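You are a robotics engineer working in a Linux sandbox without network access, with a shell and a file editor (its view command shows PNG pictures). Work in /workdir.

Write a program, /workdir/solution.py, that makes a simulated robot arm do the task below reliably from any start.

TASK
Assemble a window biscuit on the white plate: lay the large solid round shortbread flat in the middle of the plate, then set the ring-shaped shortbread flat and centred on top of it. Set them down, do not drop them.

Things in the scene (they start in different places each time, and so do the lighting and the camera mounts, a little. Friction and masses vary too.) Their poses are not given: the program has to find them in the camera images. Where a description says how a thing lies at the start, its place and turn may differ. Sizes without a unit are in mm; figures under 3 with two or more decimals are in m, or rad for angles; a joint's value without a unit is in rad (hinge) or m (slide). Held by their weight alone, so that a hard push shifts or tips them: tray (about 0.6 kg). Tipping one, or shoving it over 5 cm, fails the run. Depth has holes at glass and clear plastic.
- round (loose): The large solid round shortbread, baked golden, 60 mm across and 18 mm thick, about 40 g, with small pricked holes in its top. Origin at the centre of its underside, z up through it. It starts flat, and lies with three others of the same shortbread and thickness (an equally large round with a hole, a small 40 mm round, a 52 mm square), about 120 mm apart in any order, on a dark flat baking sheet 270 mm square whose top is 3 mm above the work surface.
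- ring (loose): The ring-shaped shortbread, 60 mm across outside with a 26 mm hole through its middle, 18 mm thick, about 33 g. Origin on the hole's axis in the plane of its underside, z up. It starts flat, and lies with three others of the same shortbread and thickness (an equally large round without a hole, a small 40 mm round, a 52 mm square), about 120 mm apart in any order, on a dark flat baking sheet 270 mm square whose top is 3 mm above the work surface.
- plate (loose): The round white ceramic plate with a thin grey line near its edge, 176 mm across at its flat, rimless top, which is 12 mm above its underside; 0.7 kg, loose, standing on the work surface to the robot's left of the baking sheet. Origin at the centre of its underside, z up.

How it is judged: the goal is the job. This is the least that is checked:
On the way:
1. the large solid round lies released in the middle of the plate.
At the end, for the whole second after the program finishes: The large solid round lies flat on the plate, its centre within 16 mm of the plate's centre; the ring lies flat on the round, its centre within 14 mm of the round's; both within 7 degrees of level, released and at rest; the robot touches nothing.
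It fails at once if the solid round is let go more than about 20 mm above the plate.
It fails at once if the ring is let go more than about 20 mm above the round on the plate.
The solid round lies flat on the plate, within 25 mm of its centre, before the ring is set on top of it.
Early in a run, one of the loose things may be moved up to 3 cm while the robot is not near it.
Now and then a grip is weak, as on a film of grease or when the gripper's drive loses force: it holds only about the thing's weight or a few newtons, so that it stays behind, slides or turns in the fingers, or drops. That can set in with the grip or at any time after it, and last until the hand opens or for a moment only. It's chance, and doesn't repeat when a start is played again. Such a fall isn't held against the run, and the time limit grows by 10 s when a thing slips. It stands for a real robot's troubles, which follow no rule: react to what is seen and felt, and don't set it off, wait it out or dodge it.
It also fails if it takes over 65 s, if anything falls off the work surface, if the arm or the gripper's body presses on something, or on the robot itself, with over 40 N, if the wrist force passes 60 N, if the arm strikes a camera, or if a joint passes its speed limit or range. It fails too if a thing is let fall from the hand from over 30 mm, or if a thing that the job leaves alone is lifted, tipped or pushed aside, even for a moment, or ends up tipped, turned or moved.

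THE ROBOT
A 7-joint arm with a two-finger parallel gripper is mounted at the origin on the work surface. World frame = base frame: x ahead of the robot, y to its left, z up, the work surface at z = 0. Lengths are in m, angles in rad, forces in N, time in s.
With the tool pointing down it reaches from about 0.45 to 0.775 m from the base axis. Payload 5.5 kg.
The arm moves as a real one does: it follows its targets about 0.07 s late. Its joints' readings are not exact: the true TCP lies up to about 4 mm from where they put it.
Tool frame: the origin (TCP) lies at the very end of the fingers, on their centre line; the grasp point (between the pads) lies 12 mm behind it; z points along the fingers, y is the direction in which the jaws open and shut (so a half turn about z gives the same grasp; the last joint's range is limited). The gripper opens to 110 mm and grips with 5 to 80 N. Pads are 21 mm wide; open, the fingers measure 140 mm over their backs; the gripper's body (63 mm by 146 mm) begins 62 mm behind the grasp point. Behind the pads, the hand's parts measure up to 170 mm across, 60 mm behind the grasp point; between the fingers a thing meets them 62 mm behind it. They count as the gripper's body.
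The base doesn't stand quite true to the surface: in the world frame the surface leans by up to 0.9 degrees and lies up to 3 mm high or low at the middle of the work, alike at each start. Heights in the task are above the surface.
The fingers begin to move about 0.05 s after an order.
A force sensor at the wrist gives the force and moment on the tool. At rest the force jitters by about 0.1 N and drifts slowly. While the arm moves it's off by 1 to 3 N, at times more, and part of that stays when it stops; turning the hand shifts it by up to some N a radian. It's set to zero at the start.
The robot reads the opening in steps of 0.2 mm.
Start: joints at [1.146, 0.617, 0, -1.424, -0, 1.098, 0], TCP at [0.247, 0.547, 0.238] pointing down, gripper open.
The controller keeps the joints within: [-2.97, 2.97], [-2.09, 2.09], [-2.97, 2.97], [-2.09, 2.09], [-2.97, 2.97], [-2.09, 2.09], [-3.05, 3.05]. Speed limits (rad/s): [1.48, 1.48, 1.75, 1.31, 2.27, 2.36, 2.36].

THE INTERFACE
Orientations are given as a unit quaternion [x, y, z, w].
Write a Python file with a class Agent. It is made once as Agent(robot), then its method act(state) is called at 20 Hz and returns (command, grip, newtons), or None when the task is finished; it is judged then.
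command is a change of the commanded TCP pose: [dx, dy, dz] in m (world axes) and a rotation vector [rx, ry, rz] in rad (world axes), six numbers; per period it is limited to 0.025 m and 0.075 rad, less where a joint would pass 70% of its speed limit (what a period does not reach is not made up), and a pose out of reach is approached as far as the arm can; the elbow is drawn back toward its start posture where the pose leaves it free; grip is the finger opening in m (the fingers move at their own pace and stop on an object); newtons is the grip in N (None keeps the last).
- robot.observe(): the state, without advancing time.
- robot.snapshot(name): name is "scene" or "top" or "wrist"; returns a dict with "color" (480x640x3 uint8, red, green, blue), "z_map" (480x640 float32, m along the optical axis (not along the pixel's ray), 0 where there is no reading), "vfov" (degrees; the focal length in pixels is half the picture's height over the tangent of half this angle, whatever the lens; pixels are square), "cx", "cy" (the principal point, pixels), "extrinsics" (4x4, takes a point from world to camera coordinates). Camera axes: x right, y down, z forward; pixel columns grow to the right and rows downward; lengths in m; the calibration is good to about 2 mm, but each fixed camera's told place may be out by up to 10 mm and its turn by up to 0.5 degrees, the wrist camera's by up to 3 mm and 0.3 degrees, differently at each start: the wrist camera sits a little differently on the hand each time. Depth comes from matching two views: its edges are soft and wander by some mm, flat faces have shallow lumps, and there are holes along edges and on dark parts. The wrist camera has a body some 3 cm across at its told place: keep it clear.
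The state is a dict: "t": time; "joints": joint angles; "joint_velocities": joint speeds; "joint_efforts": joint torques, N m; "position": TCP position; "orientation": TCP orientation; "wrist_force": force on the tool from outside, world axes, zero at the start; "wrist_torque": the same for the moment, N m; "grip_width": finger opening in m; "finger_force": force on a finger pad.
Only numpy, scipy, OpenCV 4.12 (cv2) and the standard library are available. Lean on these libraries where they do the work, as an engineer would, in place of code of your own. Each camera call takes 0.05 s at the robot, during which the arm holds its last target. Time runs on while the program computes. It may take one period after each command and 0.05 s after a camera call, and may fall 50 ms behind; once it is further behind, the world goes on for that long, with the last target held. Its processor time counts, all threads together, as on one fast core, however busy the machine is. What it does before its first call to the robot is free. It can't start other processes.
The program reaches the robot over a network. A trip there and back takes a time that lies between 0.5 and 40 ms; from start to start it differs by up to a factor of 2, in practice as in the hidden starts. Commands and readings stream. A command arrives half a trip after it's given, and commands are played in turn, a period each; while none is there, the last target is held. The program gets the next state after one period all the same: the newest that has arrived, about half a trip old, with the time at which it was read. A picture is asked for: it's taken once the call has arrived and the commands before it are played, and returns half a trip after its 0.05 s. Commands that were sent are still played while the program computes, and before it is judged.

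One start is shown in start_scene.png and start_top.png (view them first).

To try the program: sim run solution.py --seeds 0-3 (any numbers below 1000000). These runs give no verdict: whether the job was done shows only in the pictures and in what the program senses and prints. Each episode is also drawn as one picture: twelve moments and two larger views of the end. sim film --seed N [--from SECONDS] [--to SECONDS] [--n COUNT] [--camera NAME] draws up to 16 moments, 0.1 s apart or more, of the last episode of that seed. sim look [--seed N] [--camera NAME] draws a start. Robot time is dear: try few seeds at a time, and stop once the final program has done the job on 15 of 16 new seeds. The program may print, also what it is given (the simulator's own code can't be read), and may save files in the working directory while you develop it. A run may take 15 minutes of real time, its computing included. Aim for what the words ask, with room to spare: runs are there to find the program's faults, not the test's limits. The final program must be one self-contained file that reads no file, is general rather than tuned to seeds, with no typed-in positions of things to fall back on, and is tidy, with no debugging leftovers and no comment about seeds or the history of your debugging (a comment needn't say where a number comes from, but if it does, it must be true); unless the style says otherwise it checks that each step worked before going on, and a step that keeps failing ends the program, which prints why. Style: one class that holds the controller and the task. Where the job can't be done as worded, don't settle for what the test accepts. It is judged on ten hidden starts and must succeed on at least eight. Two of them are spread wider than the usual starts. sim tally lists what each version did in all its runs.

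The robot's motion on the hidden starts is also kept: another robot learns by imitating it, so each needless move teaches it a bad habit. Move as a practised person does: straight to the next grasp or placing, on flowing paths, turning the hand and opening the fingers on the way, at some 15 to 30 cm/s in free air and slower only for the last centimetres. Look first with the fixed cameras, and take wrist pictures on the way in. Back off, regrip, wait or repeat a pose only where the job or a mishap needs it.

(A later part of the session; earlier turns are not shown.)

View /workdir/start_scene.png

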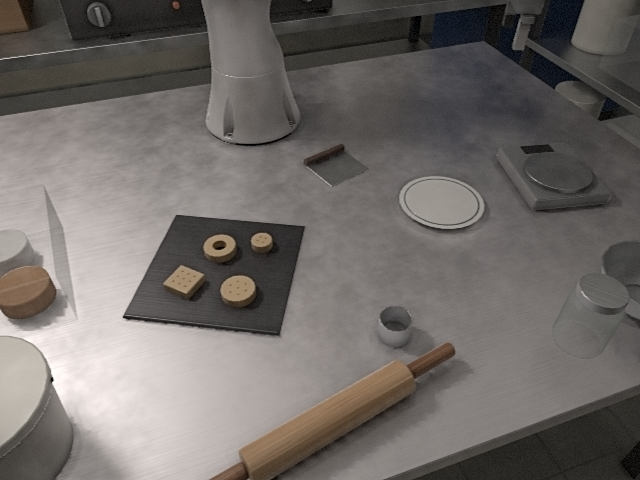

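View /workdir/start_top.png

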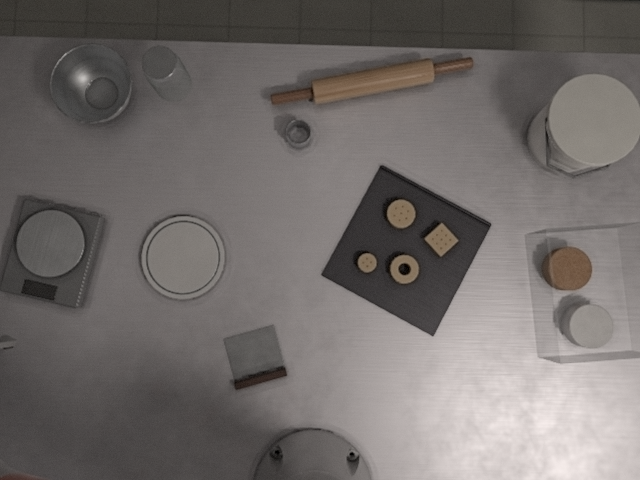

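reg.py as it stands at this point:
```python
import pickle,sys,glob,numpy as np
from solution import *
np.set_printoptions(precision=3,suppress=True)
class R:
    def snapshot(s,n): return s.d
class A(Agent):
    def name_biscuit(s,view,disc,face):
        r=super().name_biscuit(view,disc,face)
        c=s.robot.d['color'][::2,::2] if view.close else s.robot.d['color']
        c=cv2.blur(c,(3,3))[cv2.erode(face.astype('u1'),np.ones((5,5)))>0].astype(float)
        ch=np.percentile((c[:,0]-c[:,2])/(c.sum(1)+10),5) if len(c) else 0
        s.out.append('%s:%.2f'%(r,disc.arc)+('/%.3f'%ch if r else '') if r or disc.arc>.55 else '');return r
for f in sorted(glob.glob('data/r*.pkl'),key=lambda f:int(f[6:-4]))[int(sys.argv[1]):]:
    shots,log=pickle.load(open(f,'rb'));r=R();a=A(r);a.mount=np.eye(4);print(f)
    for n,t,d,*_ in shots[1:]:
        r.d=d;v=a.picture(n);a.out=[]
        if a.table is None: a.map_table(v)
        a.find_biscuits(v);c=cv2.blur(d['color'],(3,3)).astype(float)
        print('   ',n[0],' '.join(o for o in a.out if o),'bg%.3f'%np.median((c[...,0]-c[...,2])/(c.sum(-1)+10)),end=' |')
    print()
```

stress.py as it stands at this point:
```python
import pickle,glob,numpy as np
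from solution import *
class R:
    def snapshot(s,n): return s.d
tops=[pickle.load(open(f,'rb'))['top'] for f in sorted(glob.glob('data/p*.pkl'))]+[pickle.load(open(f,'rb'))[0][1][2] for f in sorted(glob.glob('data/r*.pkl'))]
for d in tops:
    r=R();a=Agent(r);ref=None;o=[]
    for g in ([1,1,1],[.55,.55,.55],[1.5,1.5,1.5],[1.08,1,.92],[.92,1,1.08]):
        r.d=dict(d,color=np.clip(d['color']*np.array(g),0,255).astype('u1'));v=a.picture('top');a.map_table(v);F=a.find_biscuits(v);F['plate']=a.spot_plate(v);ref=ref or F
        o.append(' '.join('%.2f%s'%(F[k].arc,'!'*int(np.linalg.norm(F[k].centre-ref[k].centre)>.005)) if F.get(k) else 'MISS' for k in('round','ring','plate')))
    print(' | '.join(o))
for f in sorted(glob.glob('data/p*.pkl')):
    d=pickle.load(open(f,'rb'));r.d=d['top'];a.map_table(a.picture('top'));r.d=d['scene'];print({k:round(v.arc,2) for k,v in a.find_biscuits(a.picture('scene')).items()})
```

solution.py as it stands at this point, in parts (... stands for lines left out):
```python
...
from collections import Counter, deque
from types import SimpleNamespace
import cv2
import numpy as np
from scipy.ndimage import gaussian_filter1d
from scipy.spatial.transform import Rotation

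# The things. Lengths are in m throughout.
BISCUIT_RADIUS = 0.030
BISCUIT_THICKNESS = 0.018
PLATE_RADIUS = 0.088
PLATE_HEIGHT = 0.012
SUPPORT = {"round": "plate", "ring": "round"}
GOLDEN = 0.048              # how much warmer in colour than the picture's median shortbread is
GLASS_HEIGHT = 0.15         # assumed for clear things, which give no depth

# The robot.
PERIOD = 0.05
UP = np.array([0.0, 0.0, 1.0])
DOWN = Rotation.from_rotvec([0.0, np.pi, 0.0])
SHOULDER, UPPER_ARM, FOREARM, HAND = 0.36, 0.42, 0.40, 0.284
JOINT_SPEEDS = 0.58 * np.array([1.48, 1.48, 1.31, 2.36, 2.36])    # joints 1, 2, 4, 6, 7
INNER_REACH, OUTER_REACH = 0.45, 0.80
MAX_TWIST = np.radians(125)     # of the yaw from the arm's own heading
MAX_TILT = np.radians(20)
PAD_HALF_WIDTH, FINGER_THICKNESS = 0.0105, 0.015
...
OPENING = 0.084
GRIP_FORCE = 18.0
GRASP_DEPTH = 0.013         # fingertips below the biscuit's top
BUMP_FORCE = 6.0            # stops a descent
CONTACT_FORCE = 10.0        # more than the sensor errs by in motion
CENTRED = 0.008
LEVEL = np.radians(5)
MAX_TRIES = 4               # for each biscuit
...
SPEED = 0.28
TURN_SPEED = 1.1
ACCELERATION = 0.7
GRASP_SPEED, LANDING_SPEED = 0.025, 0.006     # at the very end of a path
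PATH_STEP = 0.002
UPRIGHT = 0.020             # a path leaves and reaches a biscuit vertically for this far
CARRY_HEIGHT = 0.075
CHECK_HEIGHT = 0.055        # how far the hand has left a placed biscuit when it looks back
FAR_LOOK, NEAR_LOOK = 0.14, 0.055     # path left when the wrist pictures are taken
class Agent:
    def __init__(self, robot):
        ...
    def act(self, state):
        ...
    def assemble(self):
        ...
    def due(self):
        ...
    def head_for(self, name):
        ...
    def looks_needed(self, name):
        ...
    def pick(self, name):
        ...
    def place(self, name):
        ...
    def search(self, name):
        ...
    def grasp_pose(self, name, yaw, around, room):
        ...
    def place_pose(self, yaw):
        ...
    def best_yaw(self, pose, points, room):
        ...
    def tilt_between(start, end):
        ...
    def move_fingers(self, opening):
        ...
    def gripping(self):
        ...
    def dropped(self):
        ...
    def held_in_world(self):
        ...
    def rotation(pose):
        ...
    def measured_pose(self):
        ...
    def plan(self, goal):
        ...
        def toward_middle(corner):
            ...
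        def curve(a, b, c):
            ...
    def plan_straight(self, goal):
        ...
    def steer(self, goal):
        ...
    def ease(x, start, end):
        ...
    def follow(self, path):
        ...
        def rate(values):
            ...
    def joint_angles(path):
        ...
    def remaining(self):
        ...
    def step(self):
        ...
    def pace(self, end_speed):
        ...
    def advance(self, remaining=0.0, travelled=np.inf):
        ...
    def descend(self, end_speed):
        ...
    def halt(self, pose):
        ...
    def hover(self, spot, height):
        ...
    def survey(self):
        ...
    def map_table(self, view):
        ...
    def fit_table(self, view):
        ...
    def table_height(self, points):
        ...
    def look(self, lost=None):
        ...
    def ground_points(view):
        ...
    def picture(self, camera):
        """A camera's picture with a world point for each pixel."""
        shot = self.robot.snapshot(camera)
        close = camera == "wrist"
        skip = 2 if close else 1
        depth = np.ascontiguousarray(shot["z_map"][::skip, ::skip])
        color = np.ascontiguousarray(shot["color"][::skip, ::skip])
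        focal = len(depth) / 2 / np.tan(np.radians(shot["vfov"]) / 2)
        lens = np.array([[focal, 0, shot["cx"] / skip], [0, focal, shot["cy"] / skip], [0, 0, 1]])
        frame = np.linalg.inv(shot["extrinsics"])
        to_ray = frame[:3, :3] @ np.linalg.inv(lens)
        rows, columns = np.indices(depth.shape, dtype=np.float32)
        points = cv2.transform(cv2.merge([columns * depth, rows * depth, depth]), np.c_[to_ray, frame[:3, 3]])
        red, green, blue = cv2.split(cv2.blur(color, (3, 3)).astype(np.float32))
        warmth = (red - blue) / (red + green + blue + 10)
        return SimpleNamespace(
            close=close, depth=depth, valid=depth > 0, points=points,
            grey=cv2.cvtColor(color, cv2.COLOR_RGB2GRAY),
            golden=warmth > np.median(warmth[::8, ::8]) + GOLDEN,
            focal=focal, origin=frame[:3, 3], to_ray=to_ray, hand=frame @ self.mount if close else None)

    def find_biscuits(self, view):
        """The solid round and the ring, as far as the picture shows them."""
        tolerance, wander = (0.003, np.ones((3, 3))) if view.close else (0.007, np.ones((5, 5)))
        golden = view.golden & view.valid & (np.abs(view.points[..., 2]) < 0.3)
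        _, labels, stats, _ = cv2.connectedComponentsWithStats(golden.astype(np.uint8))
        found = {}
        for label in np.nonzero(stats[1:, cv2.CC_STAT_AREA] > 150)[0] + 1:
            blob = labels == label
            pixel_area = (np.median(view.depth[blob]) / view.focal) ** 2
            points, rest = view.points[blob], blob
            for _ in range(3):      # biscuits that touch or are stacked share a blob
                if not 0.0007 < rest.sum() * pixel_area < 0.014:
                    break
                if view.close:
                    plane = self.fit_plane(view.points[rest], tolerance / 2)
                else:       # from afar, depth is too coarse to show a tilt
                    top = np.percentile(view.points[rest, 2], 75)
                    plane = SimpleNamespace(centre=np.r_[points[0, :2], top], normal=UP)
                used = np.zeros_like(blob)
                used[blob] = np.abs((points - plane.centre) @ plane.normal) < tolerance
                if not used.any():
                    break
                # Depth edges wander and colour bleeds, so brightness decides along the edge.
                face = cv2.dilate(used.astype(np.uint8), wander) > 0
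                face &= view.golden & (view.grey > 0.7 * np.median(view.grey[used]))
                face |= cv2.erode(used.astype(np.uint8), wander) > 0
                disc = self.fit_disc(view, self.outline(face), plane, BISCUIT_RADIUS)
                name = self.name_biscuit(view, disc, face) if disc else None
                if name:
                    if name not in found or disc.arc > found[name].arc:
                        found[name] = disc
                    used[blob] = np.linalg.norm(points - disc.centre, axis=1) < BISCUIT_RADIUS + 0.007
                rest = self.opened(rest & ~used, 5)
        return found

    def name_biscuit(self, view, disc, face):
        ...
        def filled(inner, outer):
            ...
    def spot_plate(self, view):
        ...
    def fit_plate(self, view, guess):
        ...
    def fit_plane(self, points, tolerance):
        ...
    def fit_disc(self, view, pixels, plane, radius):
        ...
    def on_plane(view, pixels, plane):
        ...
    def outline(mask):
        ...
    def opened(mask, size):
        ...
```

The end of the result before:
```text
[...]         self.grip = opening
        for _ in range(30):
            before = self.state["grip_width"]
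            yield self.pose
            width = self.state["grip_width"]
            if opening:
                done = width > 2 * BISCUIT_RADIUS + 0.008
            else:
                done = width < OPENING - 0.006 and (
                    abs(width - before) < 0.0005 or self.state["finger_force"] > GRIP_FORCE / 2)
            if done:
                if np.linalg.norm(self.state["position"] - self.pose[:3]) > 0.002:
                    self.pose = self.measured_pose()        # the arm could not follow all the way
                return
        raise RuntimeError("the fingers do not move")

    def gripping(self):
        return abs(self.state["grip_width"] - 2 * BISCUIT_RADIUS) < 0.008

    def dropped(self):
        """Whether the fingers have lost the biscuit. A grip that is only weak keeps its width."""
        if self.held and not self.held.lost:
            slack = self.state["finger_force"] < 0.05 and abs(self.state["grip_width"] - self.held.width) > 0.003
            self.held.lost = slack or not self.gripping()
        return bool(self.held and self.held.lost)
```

```bash
cd /workdir; cat > o5.py <<'E'
import pickle,numpy as np
from solution import *
d=pickle.load(open('data/r20.pkl','rb'))[0][1][2]
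class R:
    def snapshot(s,n): return d
class A(Agent):
    def name_biscuit(s,v,disc,face):
        r=super().name_biscuit(v,disc,face);print(r,disc.centre,disc.arc,face.sum());return r
a=A(R());v=a.picture('top');a.map_table(v);a.find_biscuits(v)
h=v.points[...,2]-a.table_height(v.points)
ims=[d['color'][:,:,::-1],np.dstack([v.golden*255,v.golden*255,(v.golden&v.valid)*255]).astype('u1'),cv2.applyColorMap(np.clip(h*8000,0,255).astype('u1'),cv2.COLORMAP_TURBO)*v.valid[...,None]]
cv2.imwrite('a.png',cv2.resize(np.hstack([i[60:280,300:540] for i in ims]),None,fx=2.5,fy=2.5,interpolation=0))
E
python3 o5.py
```

View /workdir/a.png

```text
None [ 0.69799701 -0.19923211  0.0255901 ] 0.1875 225
ring [ 0.66805142 -0.05490275  0.02491415] 0.9791666666666666 488
None [ 0.59885116 -0.22231297  0.02536128] 0.3958333333333333 495
None [ 0.55443181 -0.08571534  0.02457171] 0.5416666666666666 577
None [ 0.45204675 -0.50044182  0.04768585] 0.3333333333333333 1499
None [0.19206219 0.14405719 0.01848587] 0.25 363
```

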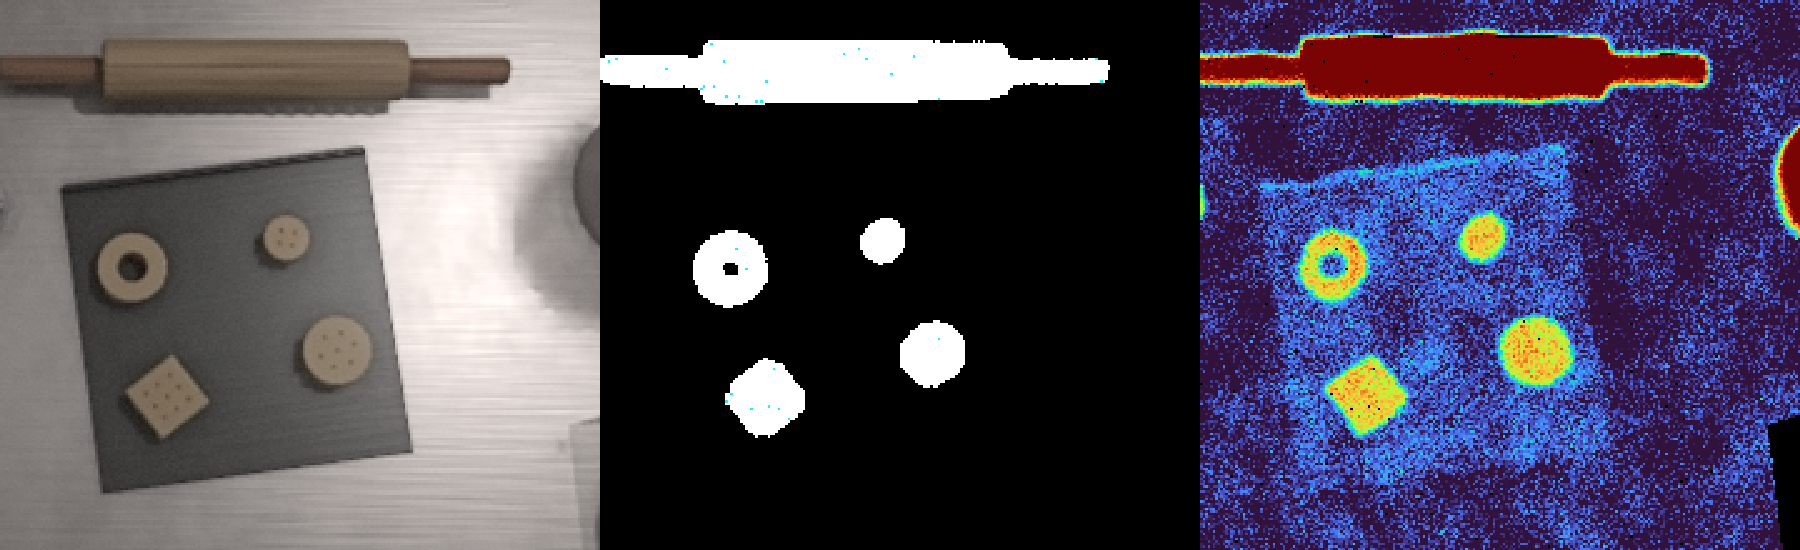

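```bash
cd /workdir; python3 - <<'E'
s=open('solution.py').read()
def rep(a,b):
    global s
    assert s.count(a)==1,a
    s=s.replace(a,b)
rep("GOLDEN = 0.048              # how much warmer in colour than the picture's median shortbread is",
    "GOLDEN = 0.042              # shortbread is at least this much warmer in colour than a picture's median")
rep('''        warmth = (red - blue) / (red + green + blue + 10)
''','''        warmth = (red - blue) / (red + green + blue + 10)
        warmth -= np.median(warmth[::8, ::8])
        # Colour fades toward a biscuit's edge, above all under glare, so less will do there.
        golden = (cv2.dilate(warmth, np.ones((5, 5))) > GOLDEN) & (warmth > GOLDEN / 3)
''')
rep('''            grey=cv2.cvtColor(color, cv2.COLOR_RGB2GRAY),
            golden=warmth > np.median(warmth[::8, ::8]) + GOLDEN,
''','''            grey=cv2.cvtColor(color, cv2.COLOR_RGB2GRAY), golden=golden,
''')
open('solution.py','w').write(s)
s=open('stress.py').read()
s=s.replace("[.92,1,1.08]):","[.92,1,1.08],[1,1,1,40]):").replace("np.array(g),0","np.array(g[:3])+sum(g[3:]),0")
open('stress.py','w').write(s)
E
python3 stress.py;  python3 reg.py 0 | sed 's#/0\.[0-9]*##g; s/bg0\.[0-9]*//g; s/  */ /g' | grep -v data
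```

```text
1.00 1.00 0.92 | 1.00 1.00 0.90 | 1.00 1.00 0.88 | 1.00 1.00 0.92 | 1.00 1.00 0.90 | 1.00 1.00 0.90
1.00 1.00 0.88 | 1.00 1.00 0.85 | 1.00 1.00 0.85 | 1.00 1.00 0.88 | 1.00 1.00 0.83 | 1.00 1.00 0.83
1.00 1.00 0.98 | 1.00 1.00 0.98 | 1.00 1.00 0.98 | 1.00 1.00 0.98 | 1.00 1.00 0.98 | 1.00 1.00 0.98
1.00 0.98 0.96 | 1.00 0.98 0.94 | 1.00 0.98 0.96 | 1.00 0.98 0.98 | 1.00 0.98 0.96 | 1.00 1.00 0.96
1.00 1.00 0.92 | 1.00 1.00 0.92 | 1.00 1.00 0.92 | 1.00 1.00 0.90 | 1.00 1.00 0.92 | 1.00 1.00 0.94
1.00 1.00 0.83 | 1.00 1.00 0.83 | 1.00 1.00 0.88 | 1.00 1.00 0.83 | 1.00 1.00 0.83 | 1.00 1.00 0.88
0.98 1.00 0.98 | 0.98 1.00 1.00 | 0.98 1.00 0.96 | 0.98 1.00 0.96 | 0.96 1.00 1.00 | 1.00 1.00 1.00
0.98 1.00 0.94 | 1.00 1.00 0.94 | 1.00 1.00 0.94 | 0.98 1.00 0.94 | 1.00 1.00 0.94 | 1.00 1.00 0.94
0.98 1.00 0.98 | 0.96 1.00 0.98 | 0.98 1.00 0.98 | 0.98 1.00 0.98 | 0.98 1.00 0.98 | 1.00 1.00 0.98
1.00 1.00 0.83 | 1.00 1.00 0.90 | 1.00 1.00 0.88 | 1.00 1.00 0.90 | 1.00 1.00 0.90 | 1.00 1.00 0.92
1.00 1.00 0.83 | 1.00 1.00 0.88 | 1.00 1.00 0.85 | 1.00 1.00 0.85 | 1.00 1.00 0.88 | 1.00 1.00 0.85
0.96 1.00 0.73 | 0.96 1.00 0.77 | 0.96 1.00 0.73 | 0.98 1.00 0.73 | 0.96 1.00 0.73 | 1.00 1.00 0.75
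1.00 1.00 0.83 | 1.00 1.00 0.90 | 1.00 1.00 0.88 | 1.00 1.00 0.90 | 1.00 1.00 0.90 | 1.00 1.00 0.92
1.00 1.00 0.98 | 1.00 1.00 0.96 | 1.00 1.00 0.96 | 1.00 1.00 0.96 | 1.00 1.00 0.96 | 1.00 1.00 0.98
1.00 1.00 0.98 | 1.00 1.00 0.98 | 1.00 1.00 0.98 | 1.00 1.00 0.98 | 1.00 1.00 0.98 | 1.00 1.00 0.98
1.00 1.00 1.00 | 1.00 1.00 1.00 | 1.00 1.00 1.00 | 1.00 1.00 0.98 | 1.00 1.00 1.00 | 1.00 1.00 1.00
1.00 1.00 0.90 | 1.00 1.00 0.92 | 1.00 1.00 0.90 | 1.00 1.00 0.90 | 1.00 1.00 0.92 | 1.00 1.00 0.92
1.00 1.00 0.85 | 1.00 1.00 0.85 | 1.00 1.00 0.83 | 1.00 1.00 0.85 | 1.00 1.00 0.83 | 0.92 1.00 0.85
1.00 1.00 0.92 | 1.00 1.00 0.92 | 1.00 1.00 0.92 | 1.00 1.00 0.90 | 1.00 1.00 0.92 | 1.00 1.00 0.94
1.00 1.00 0.88 | 1.00 1.00 0.94 | 1.00 1.00 0.94 | 1.00 1.00 0.94 | 1.00 1.00 0.94 | 1.00 1.00 0.88
0.98 1.00 0.98 | 0.98 1.00 0.98 | 0.98 1.00 0.98 | 0.98 1.00 0.98 | 0.98 1.00 0.98 | 1.00 1.00 0.98
1.00 1.00 0.81 | 1.00 1.00 0.81 | 1.00 1.00 0.73 | 1.00 1.00 0.77 | 1.00 1.00 0.83 | 1.00 1.00 0.81
1.00 1.00 1.00 | 1.00 1.00 1.00 | 1.00 1.00 1.00 | 1.00 1.00 1.00 | 1.00 1.00 1.00 | 1.00 1.00 1.00
1.00 1.00 0.98 | 1.00 1.00 0.94 | 1.00 1.00 0.96 | 1.00 1.00 0.96 | 1.00 1.00 0.94 | 1.00 1.00 0.96
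1.00 1.00 0.90 | 1.00 1.00 0.90 | 1.00 1.00 0.94 | 1.00 1.00 0.94 | 1.00 1.00 0.96 | 1.00 1.00 0.98
{'round': np.float64(0.9), 'ring': np.float64(0.92)}
{'ring': np.float64(0.85), 'round': np.float64(0.88)}
{'round': np.float64(0.98), 'ring': np.float64(0.94)}
{'round': np.float64(0.96), 'ring': np.float64(1.0)}
 t ring:1.00 round:1.00 | w None:0.69 None:0.56 None:0.60 | w ring:1.00 round:1.00 | w round:1.00 | w round:1.00 | w round:1.00 | w ring:1.00 | w ring:1.00 | w ring:1.00 | w ring:1.00 | w ring:1.00 |
 t ring:1.00 round:1.00 | w ring:1.00 round:1.00 | w round:1.00 | w round:1.00 | w round:1.00 | w round:1.00 | w ring:1.00 | w ring:1.00 | w round:1.00 ring:1.00 | w ring:1.00 | w ring:1.00 |
 t round:1.00 ring:1.00 | w round:1.00 ring:1.00 | w round:1.00 | w round:0.88 | w round:1.00 | w ring:1.00 | w ring:0.85 round:0.90 | w ring:1.00 |
 t ring:1.00 round:1.00 | w None:0.56 None:0.69 ring:0.73 round:0.81 | w ring:0.77 round:1.00 | w round:0.98 | w round:0.96 | w round:1.00 | w None:0.67 ring:1.00 | w ring:0.98 round:0.85 | w ring:1.00 |
 t round:1.00 ring:1.00 | w round:1.00 ring:1.00 | w None:0.60 round:1.00 | w round:1.00 | w round:1.00 | w round:1.00 | w ring:1.00 | w ring:1.00 round:0.79 | w ring:1.00 |
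 t round:0.98 ring:1.00 | w round:1.00 | w round:1.00 | w round:1.00 | w round:1.00 | w round:1.00 | w None:0.56 None:0.71 | w None:0.56 ring:1.00 | w ring:1.00 round:0.98 | w ring:1.00 |
 t None:0.56 round:1.00 ring:1.00 | w round:1.00 None:0.73 | w round:1.00 ring:0.75 | w round:0.77 | w round:0.81 | w round:1.00 | w ring:1.00 | w ring:0.79 round:0.83 | w ring:1.00 |
 t ring:1.00 round:1.00 | w ring:1.00 round:1.00 | w ring:1.00 round:1.00 | w round:1.00 | w round:0.98 | w round:1.00 | w ring:1.00 | w ring:1.00 round:0.85 | w ring:1.00 |
 t ring:1.00 round:1.00 | w ring:1.00 round:1.00 | w round:1.00 | w ring:0.65 round:1.00 | w round:1.00 | w round:0.98 | w round:1.00 | w round:1.00 | w None:0.56 ring:1.00 | w ring:1.00 round:0.77 | w ring:1.00 |
 t round:1.00 ring:1.00 | w round:1.00 None:0.65 | w round:1.00 ring:1.00 | w round:1.00 | w round:1.00 | w round:1.00 | w round:1.00 | w ring:1.00 | w ring:0.98 round:0.85 | w ring:1.00 |
 t round:0.98 ring:1.00 | w round:1.00 ring:1.00 | w round:1.00 ring:1.00 | w round:1.00 | w round:1.00 | w round:1.00 | w None:0.58 ring:1.00 | w round:1.00 ring:1.00 | w round:1.00 ring:1.00 | w ring:1.00 round:0.75 | w ring:1.00 | w ring:1.00 | s None:0.67 | t | w ring:1.00 |
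 t round:0.98 ring:1.00 | s ring:0.92 round:0.94 | w round:1.00 None:0.58 | w round:1.00 | w round:0.96 | w round:1.00 | w round:1.00 | w ring:0.60 | w ring:1.00 | w ring:1.00 None:0.73 | w round:1.00 round:1.00 round:1.00 | w round:1.00 ring:1.00 | w ring:1.00 round:0.75 | w ring:1.00 |
 t round:0.98 ring:1.00 | w ring:1.00 round:0.83 | w ring:0.90 round:1.00 | w None:0.81 None:0.56 | w round:0.85 | w round:1.00 | w round:1.00 | w round:1.00 | w ring:1.00 | w ring:1.00 round:0.75 | w ring:1.00 |
 t ring:1.00 round:1.00 | w ring:0.85 round:1.00 | w ring:0.85 round:1.00 | w round:1.00 | w round:0.98 | w ring:1.00 | w ring:0.98 | w ring:1.00 | w ring:1.00 | w ring:1.00 |
 t round:1.00 ring:1.00 | w ring:1.00 round:1.00 | w ring:1.00 round:1.00 | w round:0.98 | w round:0.96 | w round:1.00 | w ring:1.00 | w ring:1.00 round:0.79 | w ring:1.00 |
 t round:0.96 ring:1.00 | w round:1.00 | w round:1.00 | w round:1.00 | w round:1.00 | w round:1.00 | w | w ring:1.00 | w ring:1.00 round:0.81 | w ring:1.00 |
 t ring:1.00 round:1.00 | w ring:0.85 round:1.00 | w ring:0.85 round:1.00 | w round:1.00 | w round:1.00 | w ring:1.00 | w ring:1.00 round:0.83 | w ring:1.00 | w ring:1.00 | w ring:1.00 | w ring:1.00 |
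 t round:1.00 ring:1.00 | w ring:1.00 round:1.00 | w ring:1.00 round:1.00 | w round:1.00 | w round:1.00 | w round:1.00 | w ring:1.00 | w ring:1.00 round:0.83 | w ring:1.00 None:0.75 | w ring:1.00 None:0.73 | w ring:1.00 None:0.65 | w ring:1.00 |
 t round:1.00 ring:1.00 | w round:1.00 ring:0.67 | w round:1.00 | w round:1.00 | w round:1.00 | w None:0.58 None:0.73 | w None:0.56 ring:1.00 | w round:0.92 ring:1.00 | w ring:1.00 None:0.73 | w None:0.71 ring:1.00 | w None:0.77 ring:1.00 | w ring:1.00 None:0.62 | w ring:1.00 |
 t round:1.00 ring:1.00 | w round:1.00 None:0.67 | w round:1.00 ring:0.77 | w round:0.98 | w round:1.00 | w round:1.00 | w ring:1.00 | w ring:1.00 None:0.58 | w None:0.65 ring:1.00 | w round:0.81 ring:1.00 | w ring:1.00 None:0.73 | w None:0.71 | w ring:1.00 |
 t ring:1.00 round:1.00 | s None:0.62 round:0.96 ring:0.85 | w None:0.56 round:1.00 | w round:1.00 | w round:1.00 | w round:1.00 | w round:1.00 | w round:1.00 | w round:1.00 | w round:0.96 | w round:1.00 | w | w ring:1.00 | w ring:1.00 round:0.79 | w ring:1.00 |
```

```bash
cd /workdir; python3 - <<'E'
s=open('solution.py').read()
def rep(a,b):
    global s
    assert s.count(a)==1,a
    s=s.replace(a,b)
rep('''        # Colour fades toward a biscuit's edge, above all under glare, so less will do there.
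        golden = (cv2.dilate(warmth, np.ones((5, 5))) > GOLDEN) & (warmth > GOLDEN / 3)
''','''        golden = warmth > GOLDEN
        if not close:       # from afar, colour fades toward a biscuit's edge, above all under glare
            golden = (cv2.dilate(warmth, np.ones((5, 5))) > GOLDEN) & (warmth > GOLDEN / 3)
''')
rep("            points, rest = view.points[blob], blob\n","            rest = blob\n")
rep('''                    break
                if view.close:
''','''                    break
                points = view.points[blob]
                if view.close:
''')
rep('''< BISCUIT_RADIUS + 0.007
''','''< BISCUIT_RADIUS + 0.007
                    blob = blob & ~used
''')
open('solution.py','w').write(s)
E
python3 stress.py | grep -c -E 'MISS|!';  python3 reg.py 0 | sed 's#/0\.[0-9]*##g; s/bg0\.[0-9]*//g; s/  */ /g' | grep -v data; sed -n '/def find_biscuits/,/def spot_plate/p' solution.py
```

```text
0
 t ring:1.00 round:1.00 | w None:0.56 None:0.58 round:0.69 | w ring:1.00 round:1.00 | w round:1.00 | w round:1.00 | w round:1.00 | w ring:1.00 | w ring:1.00 | w ring:1.00 | w ring:1.00 | w ring:1.00 |
 t ring:1.00 round:1.00 | w ring:1.00 round:1.00 | w round:1.00 | w round:1.00 | w round:1.00 | w round:1.00 | w ring:1.00 | w ring:1.00 | w round:0.88 ring:1.00 | w ring:1.00 | w ring:1.00 |
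 t round:1.00 ring:1.00 | w round:1.00 ring:1.00 | w round:1.00 | w round:0.88 | w round:1.00 | w ring:1.00 | w ring:0.85 round:0.90 | w ring:1.00 |
 t ring:1.00 round:1.00 | w None:0.56 ring:0.73 round:0.81 | w ring:0.77 round:1.00 | w round:0.98 | w round:0.96 | w round:1.00 | w ring:1.00 | w ring:0.98 round:0.85 | w ring:1.00 |
 t round:1.00 ring:1.00 | w None:0.56 round:1.00 ring:1.00 | w None:0.60 round:1.00 | w round:1.00 | w round:1.00 | w round:1.00 | w ring:1.00 | w ring:1.00 round:0.79 | w ring:1.00 |
 t round:0.98 ring:1.00 | w round:1.00 | w round:1.00 | w round:1.00 | w round:1.00 | w round:1.00 | w None:0.56 None:0.58 | w None:0.58 ring:1.00 | w round:0.98 ring:1.00 | w ring:1.00 |
 t None:0.56 round:1.00 ring:1.00 | w round:1.00 None:0.73 | w round:1.00 ring:0.73 | w round:0.77 | w round:0.79 | w round:1.00 | w ring:1.00 | w ring:0.79 round:0.83 | w ring:1.00 |
 t ring:1.00 round:1.00 | w ring:1.00 round:1.00 | w ring:1.00 round:1.00 | w round:1.00 | w round:0.98 | w round:1.00 | w ring:1.00 | w ring:1.00 round:0.85 | w ring:1.00 |
 t ring:1.00 round:1.00 | w ring:1.00 round:1.00 | w round:1.00 | w ring:0.65 round:1.00 | w round:1.00 | w round:0.98 | w round:1.00 | w round:1.00 | w ring:1.00 | w ring:1.00 round:0.77 | w ring:1.00 |
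 t round:1.00 ring:1.00 | w round:1.00 | w round:1.00 ring:1.00 | w round:1.00 | w round:1.00 | w round:1.00 | w round:0.98 | w ring:1.00 | w ring:0.98 round:0.85 | w ring:1.00 |
 t round:0.98 ring:1.00 | w round:1.00 ring:1.00 | w round:1.00 ring:1.00 | w round:1.00 | w round:1.00 | w round:1.00 | w None:0.58 ring:1.00 | w round:1.00 ring:1.00 | w round:1.00 ring:1.00 | w ring:0.98 round:0.75 | w ring:1.00 | w ring:1.00 | s None:0.67 | t | w ring:1.00 |
 t round:0.98 ring:1.00 | s ring:0.92 round:0.94 | w round:1.00 | w round:1.00 | w round:0.98 | w round:1.00 | w round:1.00 | w ring:0.60 | w ring:1.00 | w ring:1.00 None:0.73 | w round:1.00 ring:1.00 | w round:1.00 ring:1.00 | w ring:1.00 round:0.75 | w ring:1.00 |
 t round:0.98 ring:1.00 | w ring:1.00 round:0.83 | w ring:0.90 round:1.00 | w None:0.81 | w round:0.83 | w round:1.00 | w round:1.00 | w round:1.00 | w ring:1.00 | w ring:1.00 round:0.75 | w ring:1.00 |
 t ring:1.00 round:1.00 | w ring:0.85 round:1.00 | w ring:0.83 round:1.00 | w round:1.00 | w round:0.98 | w ring:1.00 | w ring:0.98 | w ring:1.00 | w ring:1.00 | w ring:1.00 |
 t round:1.00 ring:1.00 | w ring:1.00 round:1.00 | w ring:1.00 round:1.00 | w round:0.98 | w round:0.98 | w round:1.00 | w ring:1.00 | w ring:1.00 round:0.79 | w ring:1.00 |
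 t round:0.96 ring:1.00 | w round:1.00 | w round:1.00 | w round:1.00 | w round:0.98 | w round:1.00 | w | w ring:1.00 | w ring:1.00 round:0.81 | w ring:1.00 |
 t ring:1.00 round:1.00 | w ring:0.85 round:1.00 | w ring:0.85 round:1.00 | w round:1.00 | w round:1.00 | w ring:1.00 | w ring:1.00 round:0.83 | w ring:1.00 | w ring:1.00 | w ring:1.00 | w ring:1.00 |
 t round:1.00 ring:1.00 | w ring:1.00 round:1.00 | w ring:1.00 round:1.00 | w round:0.98 | w round:1.00 | w round:1.00 | w ring:1.00 | w ring:0.98 round:0.83 | w ring:1.00 None:0.56 | w ring:1.00 | w ring:1.00 None:0.62 | w ring:1.00 |
 t round:1.00 ring:1.00 | w round:1.00 ring:0.56 | w round:1.00 | w round:0.96 | w round:1.00 | w | w None:0.56 ring:1.00 | w ring:0.98 round:0.92 | w None:0.71 ring:1.00 | w ring:1.00 None:0.65 | w ring:1.00 None:0.67 | w ring:0.96 | w ring:1.00 |
 t round:1.00 ring:1.00 | w round:1.00 None:0.67 | w round:1.00 ring:0.77 | w round:0.98 | w round:1.00 | w round:1.00 | w ring:1.00 | w ring:1.00 None:0.58 | w round:0.77 ring:0.94 | w round:0.81 ring:0.92 | w ring:1.00 round:0.79 | w ring:0.71 | w ring:1.00 |
 t ring:1.00 round:1.00 | s None:0.62 round:0.96 ring:0.85 | w None:0.56 round:1.00 | w round:1.00 | w round:1.00 | w round:0.96 | w round:1.00 | w round:1.00 | w round:1.00 | w round:1.00 | w round:1.00 | w | w ring:1.00 | w ring:1.00 round:0.79 | w ring:1.00 |
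    def find_biscuits(self, view):
        """The solid round and the ring, as far as the picture shows them."""
        tolerance, wander = (0.003, np.ones((3, 3))) if view.close else (0.007, np.ones((5, 5)))
        golden = view.golden & view.valid & (np.abs(view.points[..., 2]) < 0.3)
        _, labels, stats, _ = cv2.connectedComponentsWithStats(golden.astype(np.uint8))
        found = {}
        for label in np.nonzero(stats[1:, cv2.CC_STAT_AREA] > 150)[0] + 1:
            blob = labels == label
            pixel_area = (np.median(view.depth[blob]) / view.focal) ** 2
            rest = blob
            for _ in range(3):      # biscuits that touch or are stacked share a blob
                if not 0.0007 < rest.sum() * pixel_area < 0.014:
                    break
                points = view.points[blob]
                if view.close:
                    plane = self.fit_plane(view.points[rest], tolerance / 2)
                else:       # from afar, depth is too coarse to show a tilt
                    top = np.percentile(view.points[rest, 2], 75)
                    plane = SimpleNamespace(centre=np.r_[points[0, :2], top], normal=UP)
                used = np.zeros_like(blob)
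                used[blob] = np.abs((points - plane.centre) @ plane.normal) < tolerance
                if not used.any():
                    break
                # Depth edges wander and colour bleeds, so brightness decides along the edge.
                face = cv2.dilate(used.astype(np.uint8), wander) > 0
                face &= view.golden & (view.grey > 0.7 * np.median(view.grey[used]))
                face |= cv2.erode(used.astype(np.uint8), wander) > 0
                disc = self.fit_disc(view, self.outline(face), plane, BISCUIT_RADIUS)
                name = self.name_biscuit(view, disc, face) if disc else None
                if name:
                    if name not in found or disc.arc > found[name].arc:
                        found[name] = disc
                    used[blob] = np.linalg.norm(points - disc.centre, axis=1) < BISCUIT_RADIUS + 0.007
                    blob = blob & ~used
                rest = self.opened(rest & ~used, 5)
        return found

    def name_biscuit(self, view, disc, face):
        """"round" or "ring" for a circle that is filled like one, else None."""
        if disc.arc < (0.55 if view.close else 0.7):
            return None
        if not view.close and (np.hypot(*disc.centre[:2]) > OUTER_REACH + 0.02
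                               or not -0.01 < disc.centre[2] - self.table_height(disc.centre) < 0.08):
            return None
        radii = np.linalg.norm(self.on_plane(view, np.argwhere(face)[:, ::-1], disc) - disc.centre, axis=1)
        if disc.arc < 0.75 and np.mean(radii > BISCUIT_RADIUS + 0.003) > 0.01:
            return None     # the square's corners stick out of the circle
        column, row, depth = np.linalg.solve(view.to_ray, disc.centre - view.origin)
        pixel_area = depth ** 3 / view.focal ** 2 / ((view.origin - disc.centre) @ disc.normal)

        def filled(inner, outer):
            return np.sum((radii >= inner) & (radii < outer)) * pixel_area / (np.pi * (outer ** 2 - inner ** 2))

        if filled(0.017, 0.026) < 0.6:
            return None
        if filled(0, 0.008) > 0.6:
            return "round"
        # It is a hole only if nothing nearer to the camera hides the middle.
        window = np.zeros(face.shape, np.uint8)
        cv2.circle(window, (round(column / depth), round(row / depth)), round(0.008 * view.focal / depth), 1, -1)
        heights = (view.points[(window > 0) & view.valid] - disc.centre) @ disc.normal
        hidden = np.sum(heights > 0.008) > 0.1 * window.sum()
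        return None if hidden else "ring"

    def spot_plate(self, view):
```

```bash
cd /workdir; sed -i 's/""""round" or "ring" for a circle that is filled like one, else None."""/"""The name of the biscuit that a fitted circle is filled like, or None."""/' solution.py; sim run solution.py --seeds 100-107
```

```text
seed 100: ran (14.17 s)
  peaks (forces smoothed over 0.04 s; joint_speed as a share of its limit): {'wrist_N': 7.29, 'joint_speed': 0.46}
  printed:
    The window biscuit is assembled.
seed 101: ran (14.66 s, 0.07 s of it while the program computed)
  peaks (forces smoothed over 0.04 s; joint_speed as a share of its limit): {'wrist_N': 7.34, 'joint_speed': 0.45}
  printed:
    The window biscuit is assembled.
seed 102: ran (13.32 s, 0.07 s of it while the program computed)
  peaks (forces smoothed over 0.04 s; joint_speed as a share of its limit): {'wrist_N': 7.04, 'joint_speed': 0.4}
  printed:
    The window biscuit is assembled.
seed 103: ran (13.14 s, 0.1 s of it while the program computed)
  peaks (forces smoothed over 0.04 s; joint_speed as a share of its limit): {'wrist_N': 7.65, 'joint_speed': 0.58}
  printed:
    The window biscuit is assembled.
seed 104: ran (13.47 s)
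  peaks (forces smoothed over 0.04 s; joint_speed as a share of its limit): {'wrist_N': 7.31, 'joint_speed': 0.44}
  printed:
    The window biscuit is assembled.
seed 105: ran (12.77 s, 0.08 s of it while the program computed)
  peaks (forces smoothed over 0.04 s; joint_speed as a share of its limit): {'wrist_N': 7.06, 'joint_speed': 0.45}
  printed:
    The window biscuit is assembled.
seed 106: ran (13.91 s)
  peaks (forces smoothed over 0.04 s; joint_speed as a share of its limit): {'wrist_N': 7.61, 'joint_speed': 0.48}
  printed:
    The window biscuit is assembled.
seed 107: ran (13.77 s, 0.07 s of it while the program computed)
  peaks (forces smoothed over 0.04 s; joint_speed as a share of its limit): {'wrist_N': 7.3, 'joint_speed': 0.44}
  printed:
    The window biscuit is assembled.
seed 100 drawn, picture: /workdir/pics/film_34_100.png
seed 101 drawn, picture: /workdir/pics/film_34_101.png
seed 102 drawn, picture: /workdir/pics/film_34_102.png
seed 103 drawn, picture: /workdir/pics/film_34_103.png
seed 104 drawn, picture: /workdir/pics/film_34_104.png
seed 105 drawn, picture: /workdir/pics/film_34_105.png
seed 106 drawn, picture: /workdir/pics/film_34_106.png
seed 107 drawn, picture: /workdir/pics/film_34_107.png
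8 run
```

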